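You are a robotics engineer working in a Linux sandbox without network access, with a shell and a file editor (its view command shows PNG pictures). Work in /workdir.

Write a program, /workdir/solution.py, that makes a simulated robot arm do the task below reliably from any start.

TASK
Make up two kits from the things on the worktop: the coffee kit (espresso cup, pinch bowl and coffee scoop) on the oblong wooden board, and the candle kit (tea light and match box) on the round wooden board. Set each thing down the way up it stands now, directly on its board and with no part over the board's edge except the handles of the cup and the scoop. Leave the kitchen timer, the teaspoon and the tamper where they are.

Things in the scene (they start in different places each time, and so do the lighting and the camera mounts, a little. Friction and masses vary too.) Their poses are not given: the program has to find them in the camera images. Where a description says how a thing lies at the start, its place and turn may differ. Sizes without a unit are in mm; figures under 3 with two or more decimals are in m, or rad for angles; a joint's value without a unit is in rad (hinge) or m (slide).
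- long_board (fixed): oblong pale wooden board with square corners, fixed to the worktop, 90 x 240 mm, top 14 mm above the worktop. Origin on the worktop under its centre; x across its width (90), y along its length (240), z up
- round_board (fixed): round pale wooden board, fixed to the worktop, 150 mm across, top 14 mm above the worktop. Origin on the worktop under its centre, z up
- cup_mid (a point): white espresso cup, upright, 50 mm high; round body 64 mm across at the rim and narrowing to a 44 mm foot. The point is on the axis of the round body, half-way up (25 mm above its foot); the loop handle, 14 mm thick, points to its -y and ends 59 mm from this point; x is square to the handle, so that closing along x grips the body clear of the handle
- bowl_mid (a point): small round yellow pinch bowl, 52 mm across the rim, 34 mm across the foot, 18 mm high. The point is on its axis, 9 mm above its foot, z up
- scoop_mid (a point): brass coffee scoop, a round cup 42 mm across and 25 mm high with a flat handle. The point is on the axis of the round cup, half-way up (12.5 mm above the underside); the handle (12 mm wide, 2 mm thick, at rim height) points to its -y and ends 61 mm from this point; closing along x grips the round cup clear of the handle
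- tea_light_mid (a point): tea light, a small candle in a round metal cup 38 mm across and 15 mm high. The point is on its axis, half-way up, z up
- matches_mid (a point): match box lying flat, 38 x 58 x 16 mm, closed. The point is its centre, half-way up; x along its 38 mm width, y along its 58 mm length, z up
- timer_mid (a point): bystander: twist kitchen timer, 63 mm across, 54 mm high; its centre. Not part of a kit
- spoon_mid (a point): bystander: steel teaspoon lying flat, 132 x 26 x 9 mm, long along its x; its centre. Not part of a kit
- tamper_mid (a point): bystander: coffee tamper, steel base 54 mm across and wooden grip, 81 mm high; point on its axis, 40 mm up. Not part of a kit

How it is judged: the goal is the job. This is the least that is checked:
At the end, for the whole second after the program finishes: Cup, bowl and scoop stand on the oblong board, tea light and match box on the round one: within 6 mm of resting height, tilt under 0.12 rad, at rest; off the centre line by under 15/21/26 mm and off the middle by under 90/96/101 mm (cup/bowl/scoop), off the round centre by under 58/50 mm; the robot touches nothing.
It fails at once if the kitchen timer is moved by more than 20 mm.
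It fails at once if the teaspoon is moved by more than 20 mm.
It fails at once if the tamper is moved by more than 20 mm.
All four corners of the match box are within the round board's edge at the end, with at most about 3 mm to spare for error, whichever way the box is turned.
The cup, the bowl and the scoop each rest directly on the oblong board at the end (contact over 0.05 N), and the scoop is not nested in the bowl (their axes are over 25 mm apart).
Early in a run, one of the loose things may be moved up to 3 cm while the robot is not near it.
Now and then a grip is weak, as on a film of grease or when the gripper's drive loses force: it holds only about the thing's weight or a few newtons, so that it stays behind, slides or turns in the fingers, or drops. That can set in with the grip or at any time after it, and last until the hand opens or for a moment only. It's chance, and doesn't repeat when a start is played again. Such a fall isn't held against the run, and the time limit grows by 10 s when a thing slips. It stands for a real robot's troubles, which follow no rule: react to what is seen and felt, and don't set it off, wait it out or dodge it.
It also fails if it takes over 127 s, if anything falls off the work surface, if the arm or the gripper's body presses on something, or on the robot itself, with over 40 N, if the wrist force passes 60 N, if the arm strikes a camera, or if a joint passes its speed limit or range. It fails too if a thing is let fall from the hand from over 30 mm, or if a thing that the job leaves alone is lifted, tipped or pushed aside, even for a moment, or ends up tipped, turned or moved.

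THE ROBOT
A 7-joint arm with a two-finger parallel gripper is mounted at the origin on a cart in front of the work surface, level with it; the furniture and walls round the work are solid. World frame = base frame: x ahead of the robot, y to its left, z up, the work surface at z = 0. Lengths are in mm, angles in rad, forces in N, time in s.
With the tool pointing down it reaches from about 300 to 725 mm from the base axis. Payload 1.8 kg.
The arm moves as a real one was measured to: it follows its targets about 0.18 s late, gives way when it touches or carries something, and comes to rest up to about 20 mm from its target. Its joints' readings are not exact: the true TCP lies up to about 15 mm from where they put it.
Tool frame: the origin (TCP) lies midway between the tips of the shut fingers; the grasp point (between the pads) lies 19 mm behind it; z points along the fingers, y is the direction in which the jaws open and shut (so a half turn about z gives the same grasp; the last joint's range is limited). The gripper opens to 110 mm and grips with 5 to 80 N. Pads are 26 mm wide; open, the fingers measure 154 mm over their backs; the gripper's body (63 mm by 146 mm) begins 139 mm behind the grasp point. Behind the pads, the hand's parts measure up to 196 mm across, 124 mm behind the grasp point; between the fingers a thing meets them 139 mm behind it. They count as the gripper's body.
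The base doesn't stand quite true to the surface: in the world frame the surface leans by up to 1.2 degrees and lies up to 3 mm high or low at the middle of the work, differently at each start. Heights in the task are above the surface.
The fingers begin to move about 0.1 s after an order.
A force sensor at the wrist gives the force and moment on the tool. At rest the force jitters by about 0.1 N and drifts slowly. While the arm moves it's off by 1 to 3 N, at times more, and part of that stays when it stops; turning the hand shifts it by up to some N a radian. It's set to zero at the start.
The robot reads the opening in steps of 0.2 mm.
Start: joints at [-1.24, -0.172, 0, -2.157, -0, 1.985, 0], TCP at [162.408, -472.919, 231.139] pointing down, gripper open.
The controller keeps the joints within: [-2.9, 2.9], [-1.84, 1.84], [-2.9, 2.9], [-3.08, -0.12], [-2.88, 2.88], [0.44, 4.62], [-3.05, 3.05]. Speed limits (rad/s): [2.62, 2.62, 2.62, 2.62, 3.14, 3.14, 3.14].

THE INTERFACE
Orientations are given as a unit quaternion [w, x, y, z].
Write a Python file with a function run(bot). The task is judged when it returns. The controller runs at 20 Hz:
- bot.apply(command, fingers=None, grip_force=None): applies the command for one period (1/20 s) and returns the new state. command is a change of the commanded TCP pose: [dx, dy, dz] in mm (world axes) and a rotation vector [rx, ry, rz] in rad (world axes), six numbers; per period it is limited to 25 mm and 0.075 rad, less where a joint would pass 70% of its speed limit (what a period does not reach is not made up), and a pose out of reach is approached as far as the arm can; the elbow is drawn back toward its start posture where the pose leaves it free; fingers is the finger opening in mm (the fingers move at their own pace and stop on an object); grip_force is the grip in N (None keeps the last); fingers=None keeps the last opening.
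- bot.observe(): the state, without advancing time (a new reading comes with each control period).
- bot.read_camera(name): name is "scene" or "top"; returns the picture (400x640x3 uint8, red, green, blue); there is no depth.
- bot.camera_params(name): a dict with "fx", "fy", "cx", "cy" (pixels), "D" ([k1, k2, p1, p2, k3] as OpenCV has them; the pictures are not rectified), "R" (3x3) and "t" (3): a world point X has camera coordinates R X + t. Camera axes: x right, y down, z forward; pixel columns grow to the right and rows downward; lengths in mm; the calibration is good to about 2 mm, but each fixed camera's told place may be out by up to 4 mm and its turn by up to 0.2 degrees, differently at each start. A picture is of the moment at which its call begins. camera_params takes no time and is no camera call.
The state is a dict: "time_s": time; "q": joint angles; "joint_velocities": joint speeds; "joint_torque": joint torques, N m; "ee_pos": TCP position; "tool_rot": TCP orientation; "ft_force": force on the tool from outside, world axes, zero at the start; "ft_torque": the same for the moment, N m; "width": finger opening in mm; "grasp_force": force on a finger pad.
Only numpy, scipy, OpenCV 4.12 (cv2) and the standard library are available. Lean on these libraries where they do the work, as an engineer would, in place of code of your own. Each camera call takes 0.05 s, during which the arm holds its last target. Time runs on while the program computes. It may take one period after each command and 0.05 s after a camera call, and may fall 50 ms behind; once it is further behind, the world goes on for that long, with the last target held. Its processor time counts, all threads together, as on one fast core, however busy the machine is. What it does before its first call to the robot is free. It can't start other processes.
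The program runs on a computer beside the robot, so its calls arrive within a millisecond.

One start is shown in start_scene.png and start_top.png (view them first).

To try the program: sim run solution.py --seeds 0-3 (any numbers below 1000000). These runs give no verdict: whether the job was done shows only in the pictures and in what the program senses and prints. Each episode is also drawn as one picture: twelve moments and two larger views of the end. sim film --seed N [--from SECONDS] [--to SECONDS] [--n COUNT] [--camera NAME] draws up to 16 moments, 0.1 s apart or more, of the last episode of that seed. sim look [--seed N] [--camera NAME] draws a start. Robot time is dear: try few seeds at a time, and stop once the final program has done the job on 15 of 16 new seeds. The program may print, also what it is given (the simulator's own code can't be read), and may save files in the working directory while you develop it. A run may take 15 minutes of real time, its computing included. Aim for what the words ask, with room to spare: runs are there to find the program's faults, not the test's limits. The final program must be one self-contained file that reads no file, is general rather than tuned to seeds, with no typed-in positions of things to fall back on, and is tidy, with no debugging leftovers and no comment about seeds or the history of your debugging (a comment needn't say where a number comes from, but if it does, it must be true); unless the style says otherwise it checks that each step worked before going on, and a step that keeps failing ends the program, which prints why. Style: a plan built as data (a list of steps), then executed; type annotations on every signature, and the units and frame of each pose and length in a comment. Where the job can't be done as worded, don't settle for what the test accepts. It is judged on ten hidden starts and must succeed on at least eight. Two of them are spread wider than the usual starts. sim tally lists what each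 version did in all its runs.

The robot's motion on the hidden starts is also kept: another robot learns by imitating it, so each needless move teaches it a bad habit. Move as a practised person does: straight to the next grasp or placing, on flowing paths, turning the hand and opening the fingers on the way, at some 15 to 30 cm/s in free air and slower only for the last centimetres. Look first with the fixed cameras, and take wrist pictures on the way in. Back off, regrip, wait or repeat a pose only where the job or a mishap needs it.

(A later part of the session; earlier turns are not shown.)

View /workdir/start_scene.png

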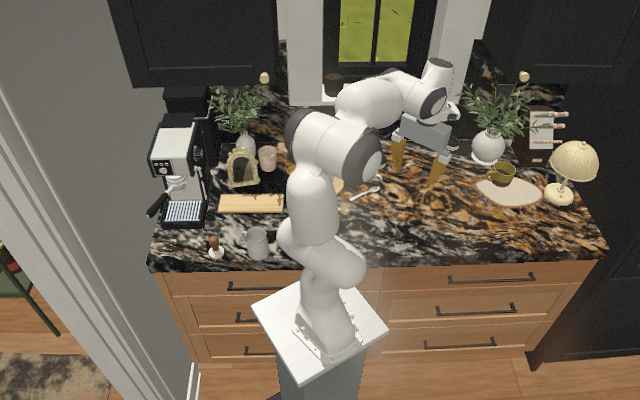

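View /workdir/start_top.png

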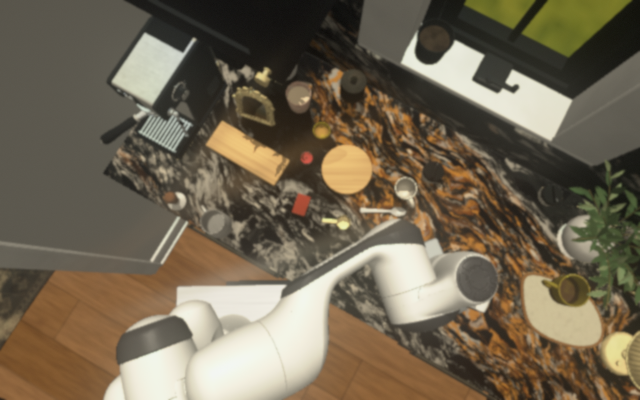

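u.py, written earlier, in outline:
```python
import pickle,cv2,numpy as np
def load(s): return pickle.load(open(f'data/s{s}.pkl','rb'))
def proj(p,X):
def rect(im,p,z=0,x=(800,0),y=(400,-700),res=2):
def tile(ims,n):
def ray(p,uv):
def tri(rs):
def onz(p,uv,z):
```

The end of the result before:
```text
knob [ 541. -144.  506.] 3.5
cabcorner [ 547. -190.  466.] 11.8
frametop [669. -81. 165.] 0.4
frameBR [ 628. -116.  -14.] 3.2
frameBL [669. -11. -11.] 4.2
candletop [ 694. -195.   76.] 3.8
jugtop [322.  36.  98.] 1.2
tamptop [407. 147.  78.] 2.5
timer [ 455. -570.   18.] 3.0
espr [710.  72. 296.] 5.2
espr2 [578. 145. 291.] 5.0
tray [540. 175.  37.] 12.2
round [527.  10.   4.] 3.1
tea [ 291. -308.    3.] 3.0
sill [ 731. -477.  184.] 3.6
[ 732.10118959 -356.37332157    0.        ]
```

```bash
cd /workdir; cat > ex1.py <<'E'
import numpy as np, pickle
from scipy.spatial.transform import Rotation as R
def down(yaw): return R.from_euler('z',yaw)*R.from_euler('x',np.pi)
def run(bot):
    log=[];shots=[]
    P=np.array([162.408,-472.919,231.139]); yaw=-1.24
    def shot():
        shots.append(dict(state=bot.observe(),top=bot.read_camera('top'),scene=bot.read_camera('scene'),P=P.copy()))
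    def move(p,y,w):
        nonlocal P,yaw
        p=np.array(p,float);n=int(max(np.linalg.norm(p-P)/8,abs(y-yaw)/.04,10));P0=P.copy();y0=yaw
        for i in range(1,n+16):
            s=min(1,i/n);s=s*s*(3-2*s);q=P0+(p-P0)*s;yy=y0+(y-y0)*s
            st=bot.apply(np.r_[q-P,0,0,yy-yaw],fingers=w);P=q;yaw=yy;log.append((P.copy(),yaw,st))
        print(p,(st['ee_pos']-P).round(1),(R.from_quat(st['tool_rot'],scalar_first=True)*down(yaw).inv()).as_rotvec().round(3),st['q'].round(2),st['ft_force'].round(1),st['width'])
        shot()
    shot()
    for p,y,w in [((330,-400,90),-1.24,80),((480,-420,90),-.7,80),((480,-420,90),.8,80),((560,-330,80),.3,60),((420,-220,80),-.5,80),((420,-220,80),-2,80),((320,-220,80),-1.3,60),((430,-80,80),-.2,80),((500,20,80),0,80),((500,20,80),1.4,80),((500,20,80),-.5,0)]:
        move(p,y,w)
    pickle.dump(dict(log=log,shots=shots,top_p=bot.camera_params('top'),scene_p=bot.camera_params('scene')),open('/workdir/data/ex1.pkl','wb'))
E
sim run ex1.py --seeds 0; python3 - <<'E'
from u import *
d=pickle.load(open('data/ex1.pkl','rb'))
for c in ('top','scene'):
  ims=[]
  for s in d['shots']:
    T=fk(s['state']['q'])[-1];w=s['state']['width']/2
    uv=proj(d[c+'_p'],np.array([[0,w,0],[0,-w,0],[0,0,-120],[0,0,-430]])@T[:3,:3].T+T[:3,3])
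    o=(uv[2]-60).astype(int)
    im=cv2.resize(s[c][o[1]:o[1]+120,o[0]:o[0]+120,::-1],None,fx=4,fy=4,interpolation=cv2.INTER_CUBIC)
    for a in uv[[0,1,3]]: cv2.circle(im,tuple(((a-o+.5)*4).astype(int)),2,(0,255,0),-1)
    ims.append(im)
  cv2.imwrite(f'm_{c}.png',tile(ims,4))
E
```

View /workdir/m_top.png

View /workdir/m_scene.png

```text
seed 0: ran (25.7 s, 0.05 s of it while the program computed)
  peaks (forces smoothed over 0.04 s; joint_speed as a share of its limit): {'wrist_N': 1.88, 'joint_speed': 0.43}
  printed:
    [ 330. -400.   90.] [-4.   4.2 -4.2] [0.018 0.006 0.015] [-1.02  0.05  0.14 -2.29  0.    2.33  0.34] [-0.   0.4 -0.4] 79.92
    [ 480. -420.   90.] [ 1.2 -0.3 -6.2] [-0.008 -0.016 -0.015] [-0.85  0.37  0.15 -1.86 -0.06  2.24  0.03] [-2.3  0.2 -0.3] 79.92
    [ 480. -420.   90.] [-1.2  0.6 -5.9] [-0.006 -0.009 -0.014] [-0.88  0.37  0.17 -1.86 -0.08  2.23 -1.46] [-3.9 -4.3 -0.1] 79.92
    [ 560. -330.   80.] [-3.9 -1.5 -4.9] [-0.008 -0.005  0.016] [-0.61  0.41  0.08 -1.81 -0.05  2.23 -0.82] [-4.2 -2.8 -0. ] 59.940000000000005
    [ 420. -220.   80.] [-2.7 -3.5 -3.9] [0.002 0.024 0.023] [-0.51 -0.04  0.02 -2.43 -0.01  2.37 -0.  ] [-2.8 -0.6  0.3] 79.92
    [ 420. -220.   80.] [-2.5 -2.5 -4.1] [0.002 0.024 0.024] [-0.51 -0.04  0.02 -2.43 -0.01  2.37  1.5 ] [ 2.1 -1.1 -0.2] 79.92
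    [ 320. -220.   80.] [-0.2  2.8 -2.9] [ 0.017  0.017 -0.016] [-0.51 -0.29 -0.09 -2.7  -0.03  2.39  0.74] [ 0.1 -0.2 -0.1] 59.940000000000005
    [430. -80.  80.] [-8.9 -2.1 -2.4] [-0.011  0.013 -0.011] [-0.22 -0.17  0.03 -2.58 -0.01  2.4   0.03] [-3.7 -1.  -0.1] 79.92
    [500.  20.  80.] [-2.1 -2.4 -4.7] [-0.004 -0.009  0.011] [-0.07  0.01  0.11 -2.38 -0.01  2.4   0.03] [-4. -2. -0.] 79.92
    [500.  20.  80.] [-2.1 -0.8 -4.7] [-0.004 -0.009 -0.013] [-0.02  0.01  0.06 -2.38 -0.01  2.4  -1.34] [-2.9 -6.3 -0.2] 79.92
    [500.  20.  80.] [-2.1 -3.  -4.7] [-0.005 -0.009  0.022] [ 0.02  0.01  0.02 -2.38 -0.01  2.4   0.52] [-2.7 -0.6 -0.3] 0.54
seed 0 drawn, picture: /workdir/pics/film_45_0.png
1 run
```

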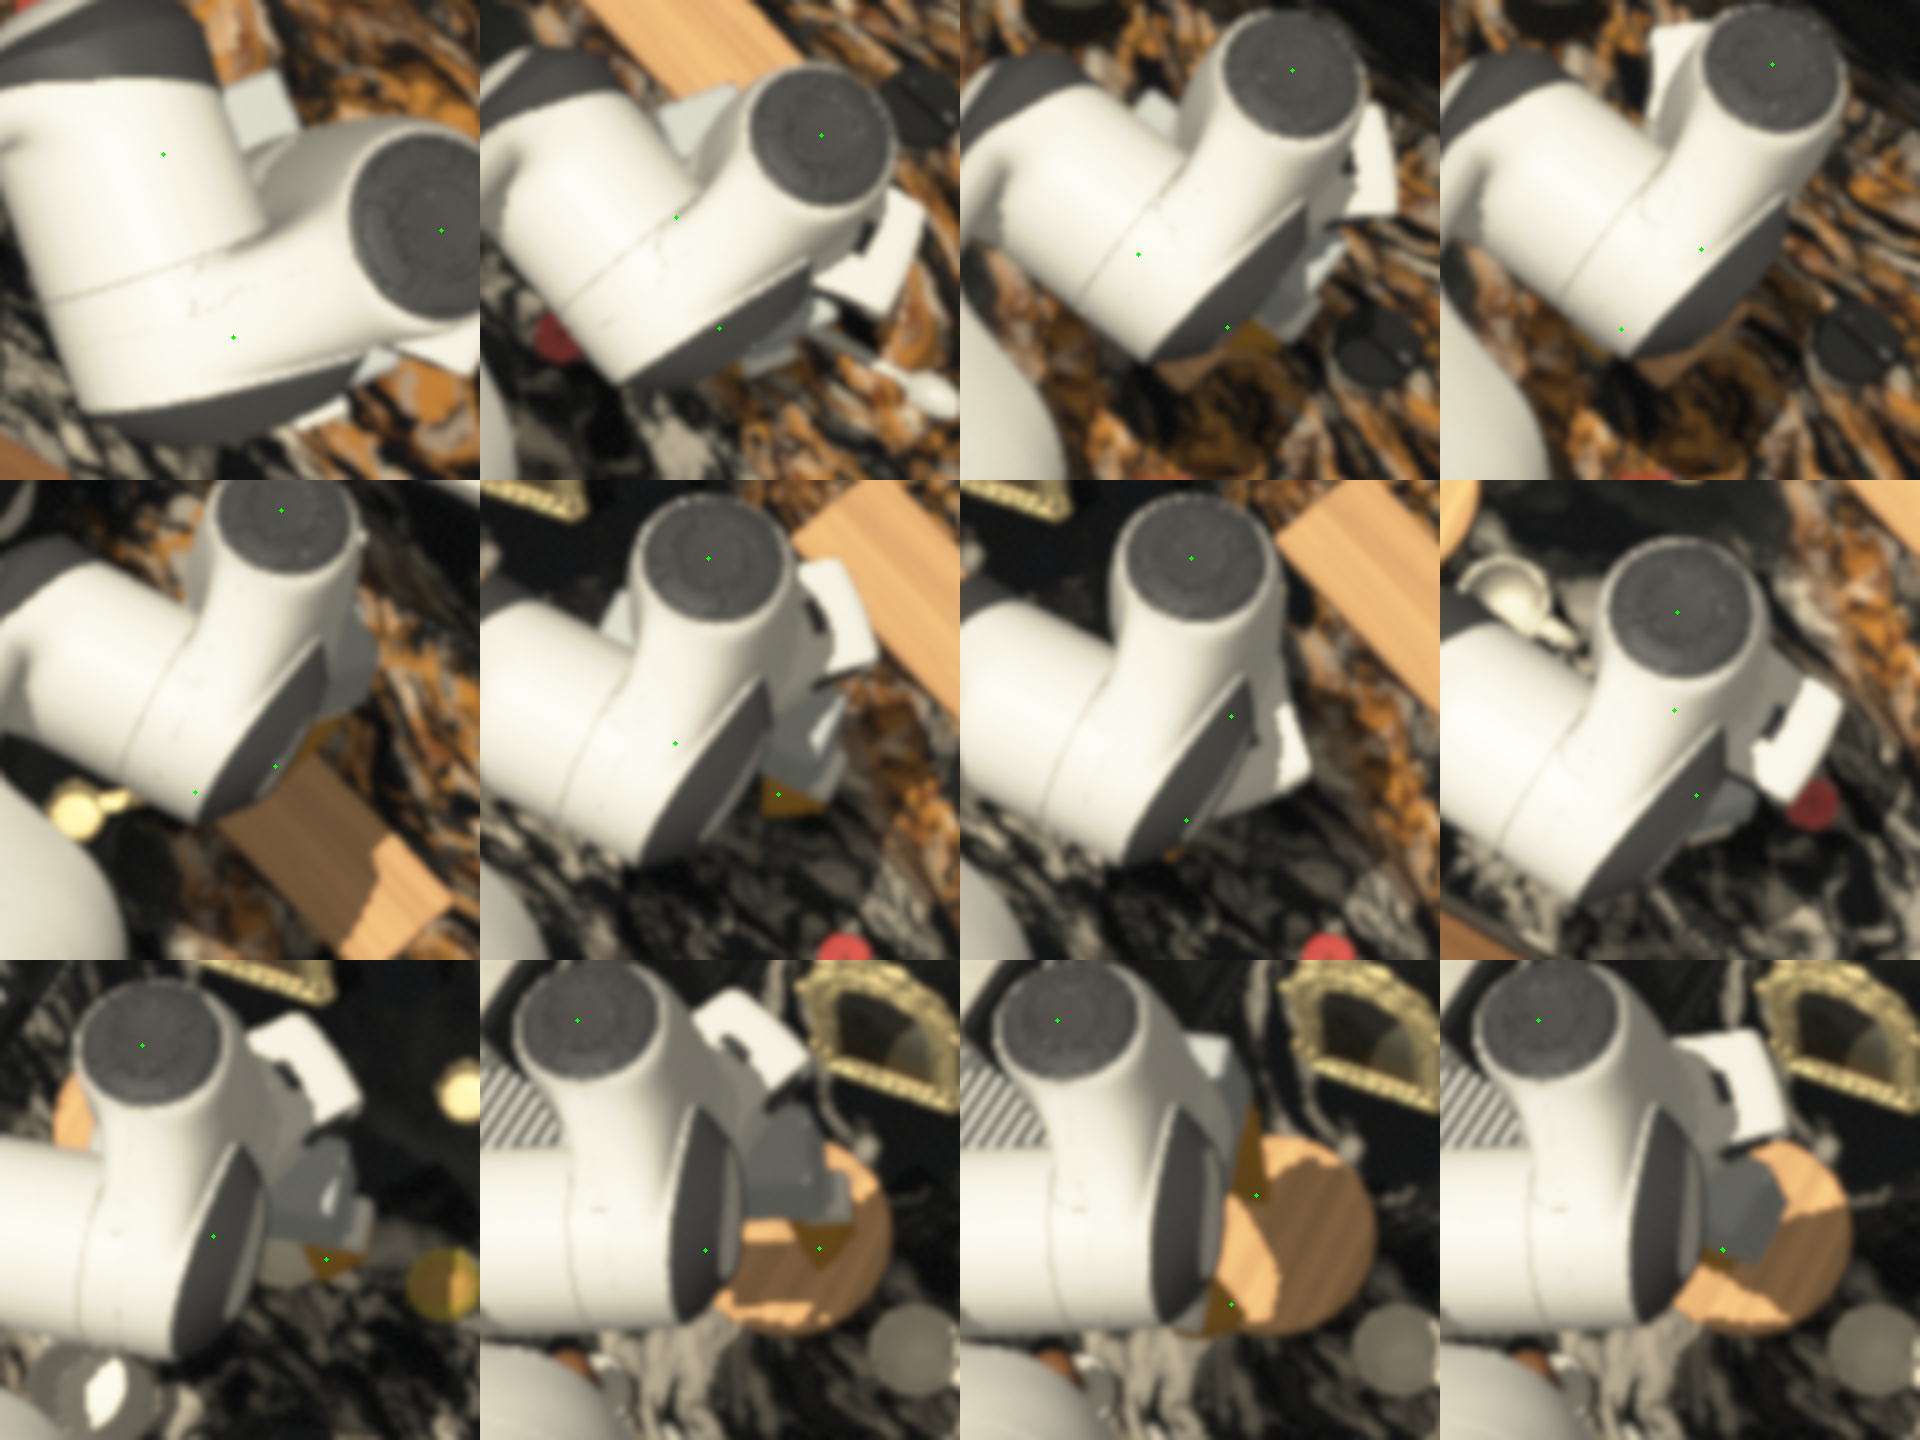

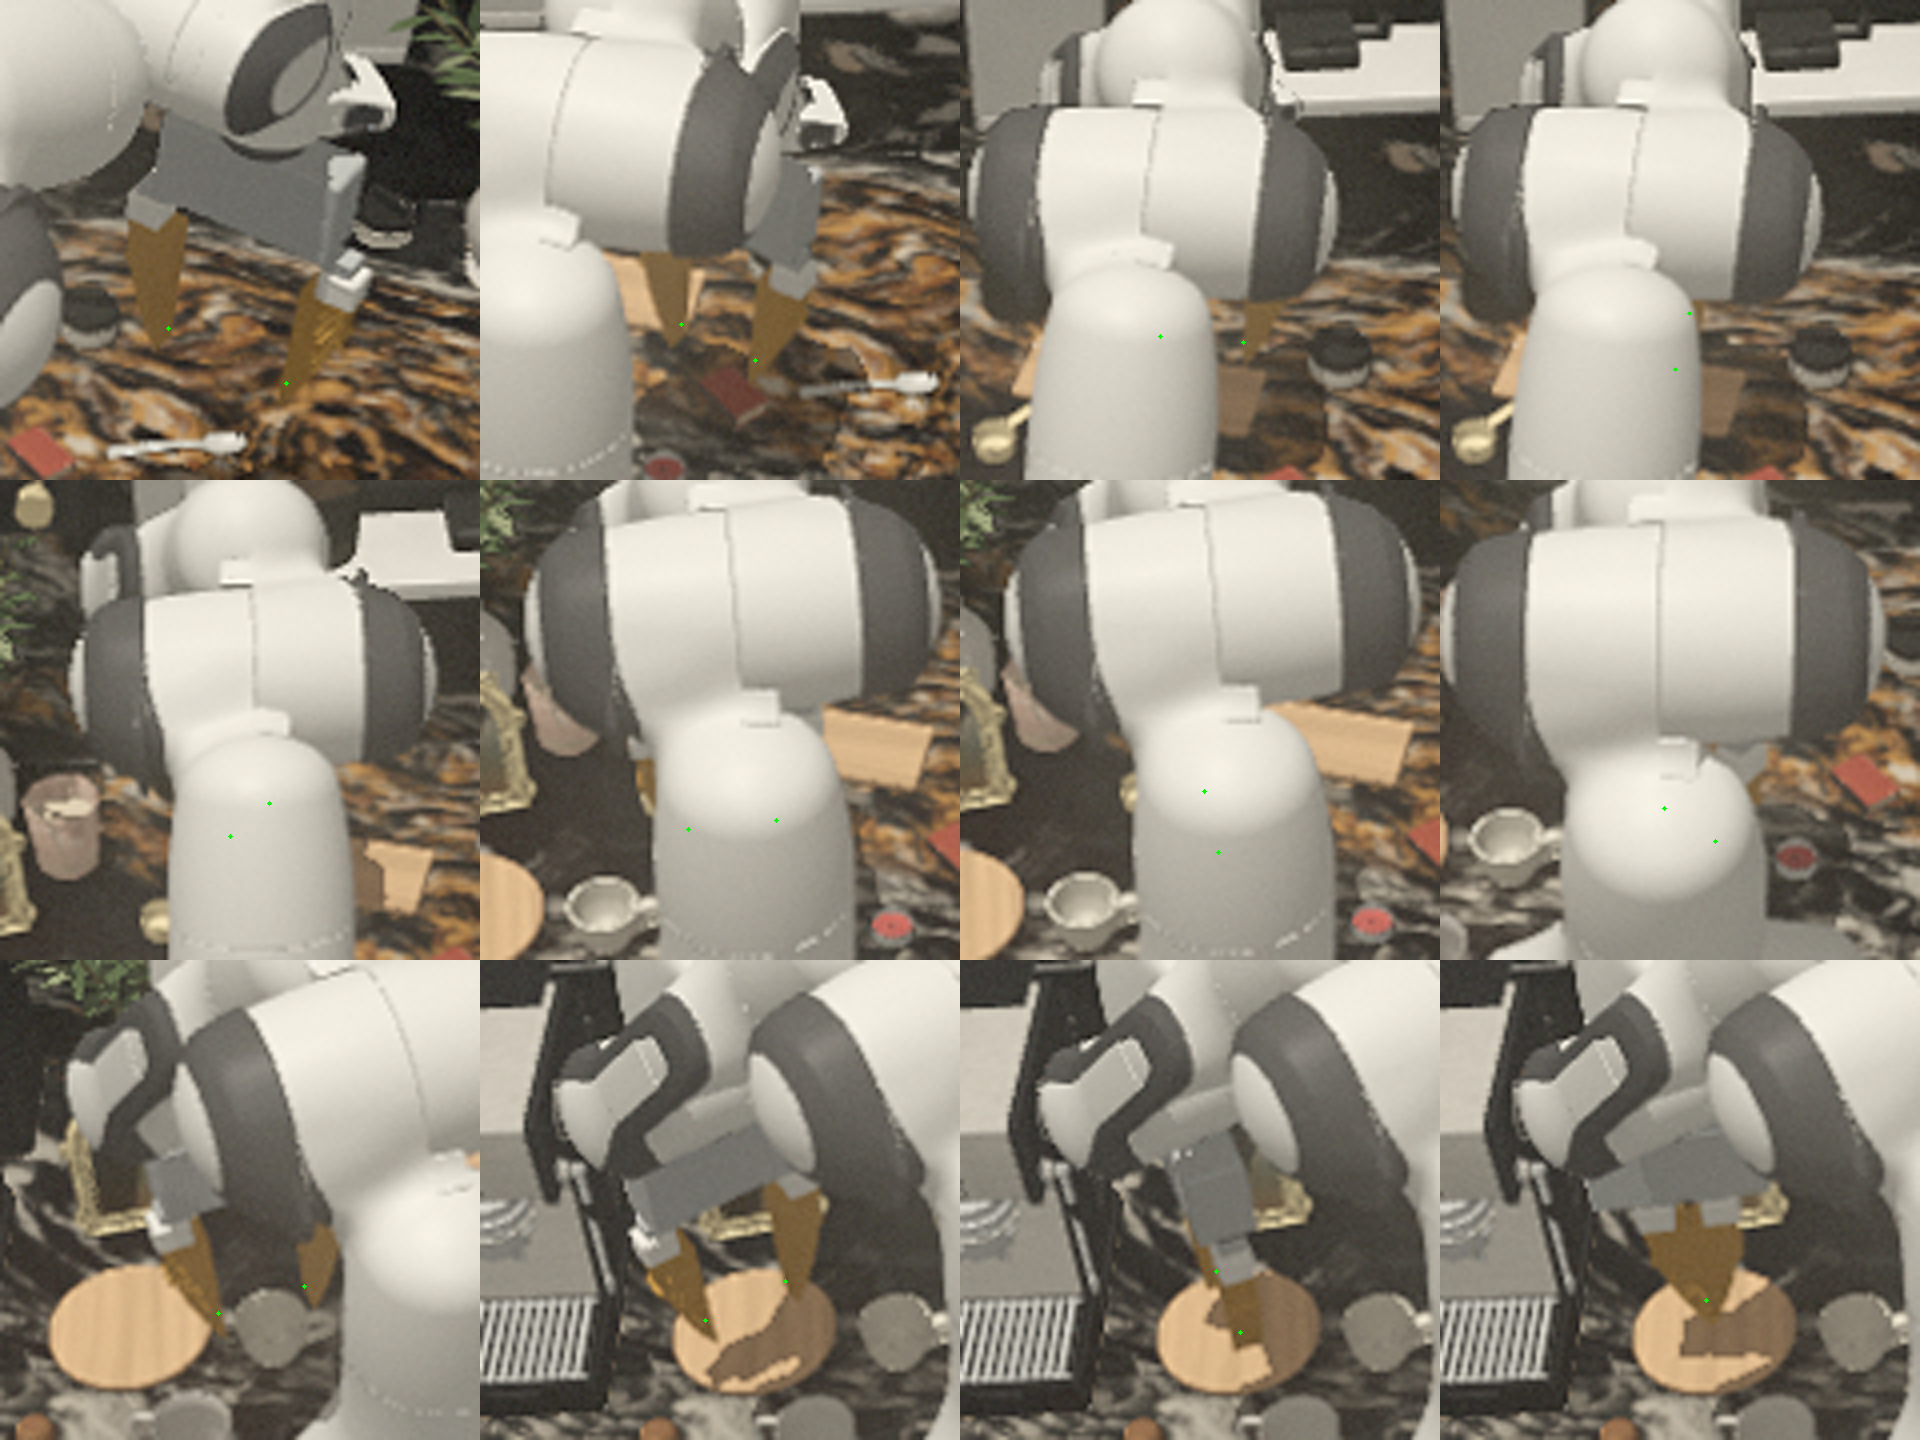

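View /workdir/pics/film_45_0.png

```bash
cd /workdir; python3 - <<'E'
from u import *
ims=[]
for s in range(20):
    d=load(s);c='scene'
    T=fk(d['state']['q'])[-1];w=d['state']['width']/2
    # view on the tool's y-z plane
    Y,Z=np.meshgrid(np.arange(-130,130,.7),np.arange(-260,60,.7))
    uv=proj(d[c+'_p'],np.stack([0*Y,Y,Z],-1)@T[:3,:3].T+T[:3,3]).astype(np.float32)
    im=cv2.remap(d[c],uv[...,0],uv[...,1],cv2.INTER_CUBIC)[...,::-1].copy()
    for y in (w,-w): cv2.circle(im,(int((y+130)/.7),int(260/.7)),2,(0,255,0),-1)
    ims.append(im)
cv2.imwrite('m.png',tile(ims,5))
E
```

View /workdir/m.png

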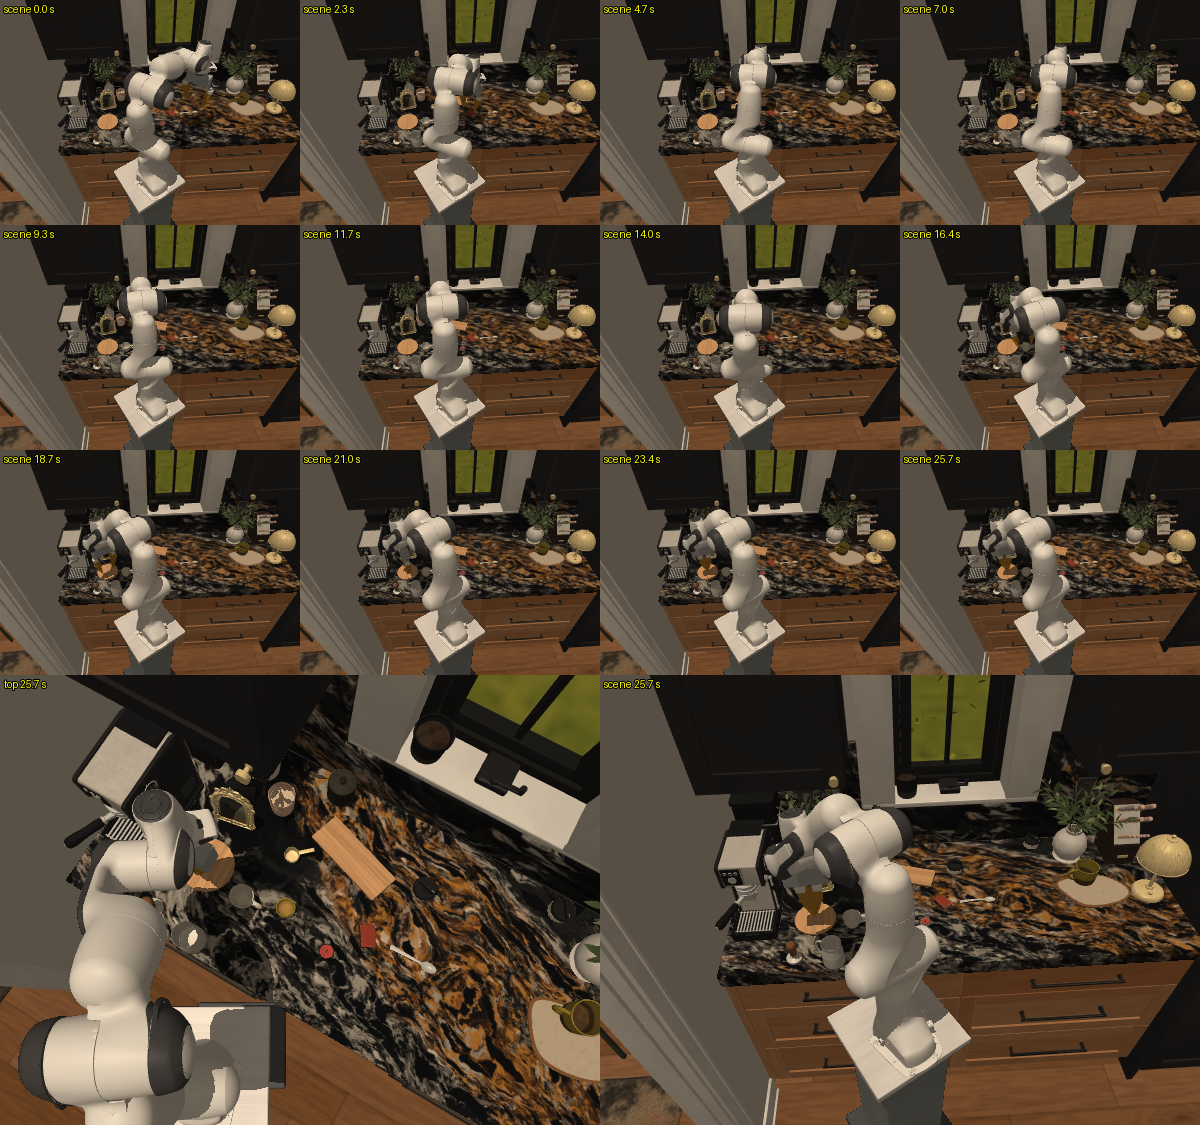

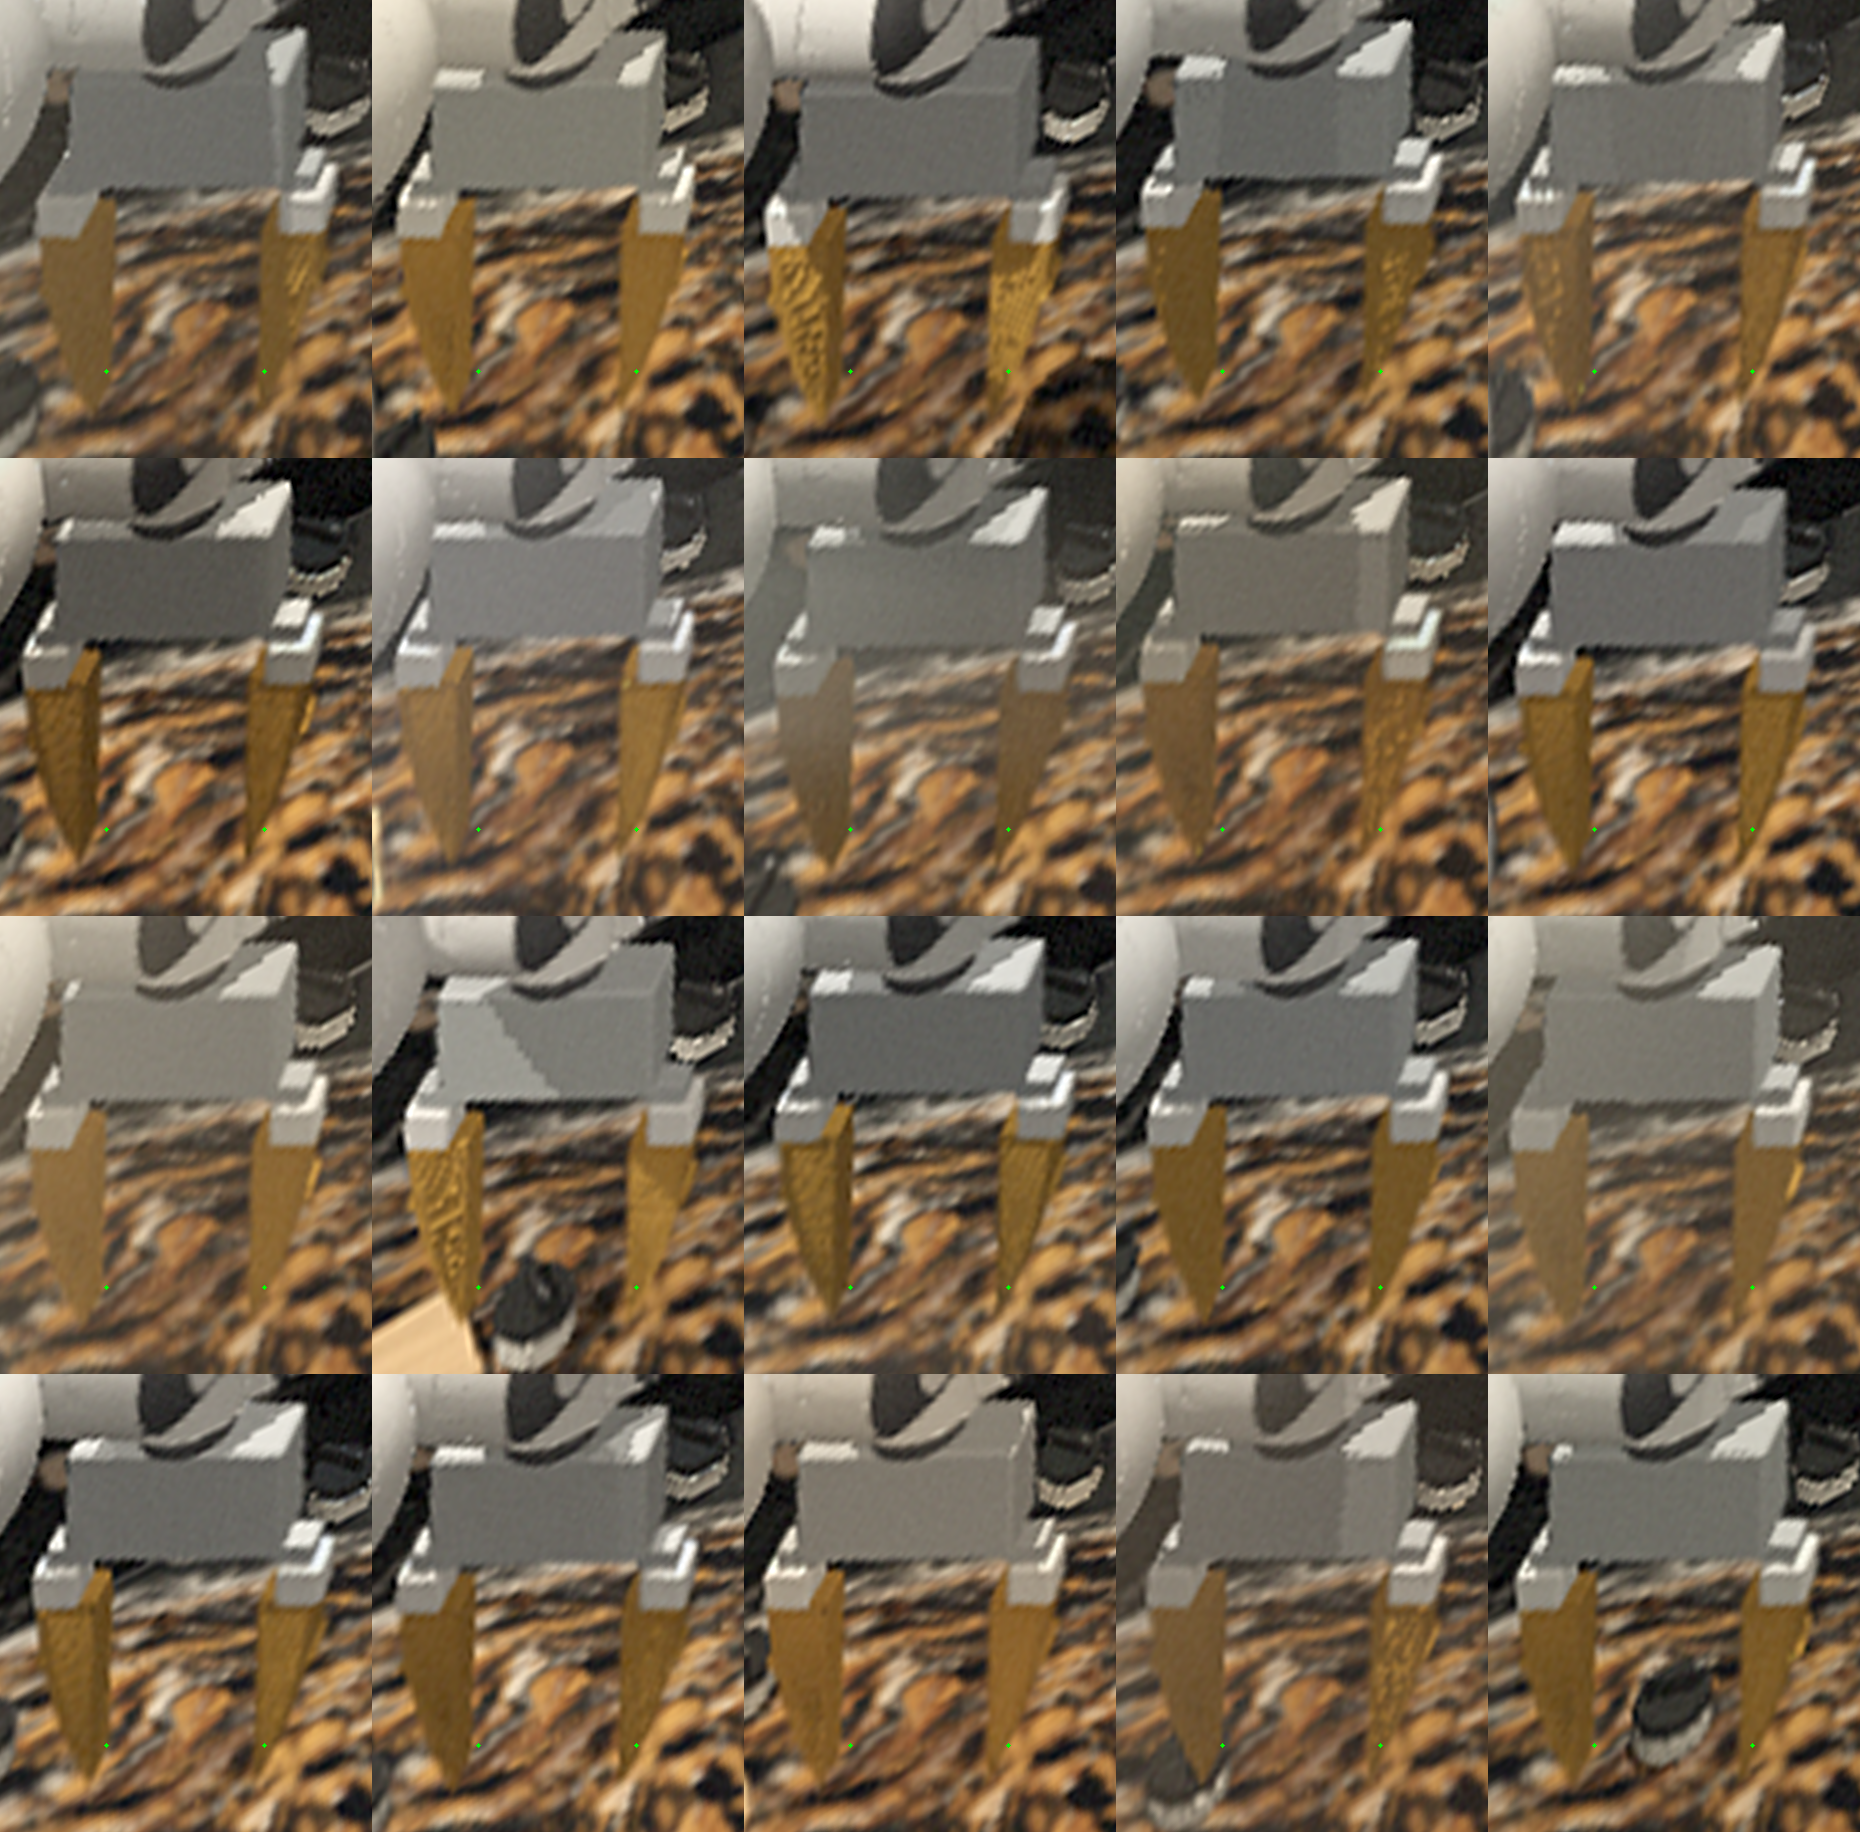

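```bash
cd /workdir; cat > f.py <<'E'
from u import *
def feats(im,p):
    r=rect(im,p,20,(720,180),(220,-700),2).astype(np.float32)
    blk=cv2.blur(cv2.erode(cv2.GaussianBlur(r,(0,0),1.2),np.ones((91,91))),(91,91))
    c=np.maximum(r-blk+8,1)
    v=c.max(2);sat=1-c.min(2)/v
    wb=np.median((c/c.mean(2,keepdims=True))[(sat<.3)&(v>70)&(v<200)],0)
    c=c/wb
    h=(2*c[...,1]-c[...,0]-c[...,2])/(c.max(2)+15)
    s=(c[...,0]-c[...,2])/(c.max(2)+15)
    return c,h,s
if __name__=='__main__':
  ims=[]
  for s in [0,4,11,13,14,20,23]:
    d=load(s);c,h,sa=feats(d['top'],d['top_p'])
    g=lambda a:np.repeat(np.clip(a,0,255)[...,None],3,2)
    ims+=[np.clip(c,0,255)[...,::-1],g(h*600),g(-h*400),g(sa*300)]
  cv2.imwrite('m.png',tile(ims,4).astype(np.uint8))
  # cabinet
  a=np.radians(-32);n=np.array([np.cos(a),np.sin(a),0]);u=np.array([-np.sin(a),np.cos(a),0])
  ims=[]
  for N in (550,570,590):
   for cam in ('scene','top'):
    U,Z=np.meshgrid(np.arange(500,50,-1.),np.arange(650,350,-1.))
    X=N*n+U[...,None]*u+Z[...,None]*np.array([0,0,1])
    A=[]
    for s in range(40):
        d=load(s);uv=proj(d[cam+'_p'],X).astype(np.float32);A.append(cv2.remap(d[cam],uv[...,0],uv[...,1],cv2.INTER_CUBIC))
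    m=np.clip(np.mean(A,0)*3-30,0,255).astype(np.uint8)[...,::-1].copy()
    for z in range(400,650,50): cv2.line(m,(0,650-z),(450,650-z),(0,160,0),1);cv2.putText(m,str(z),(0,650-z),0,.4,(0,255,255))
    for z in range(100,500,50): cv2.line(m,(500-z,0),(500-z,300),(0,160,0),1);cv2.putText(m,str(z),(500-z,10),0,.4,(0,255,255))
    ims.append(cv2.resize(m,None,fx=1.6,fy=1.6))
  cv2.imwrite('m2.png',tile(ims,2))
E
python3 f.py
```

View /workdir/m.png

View /workdir/m2.png

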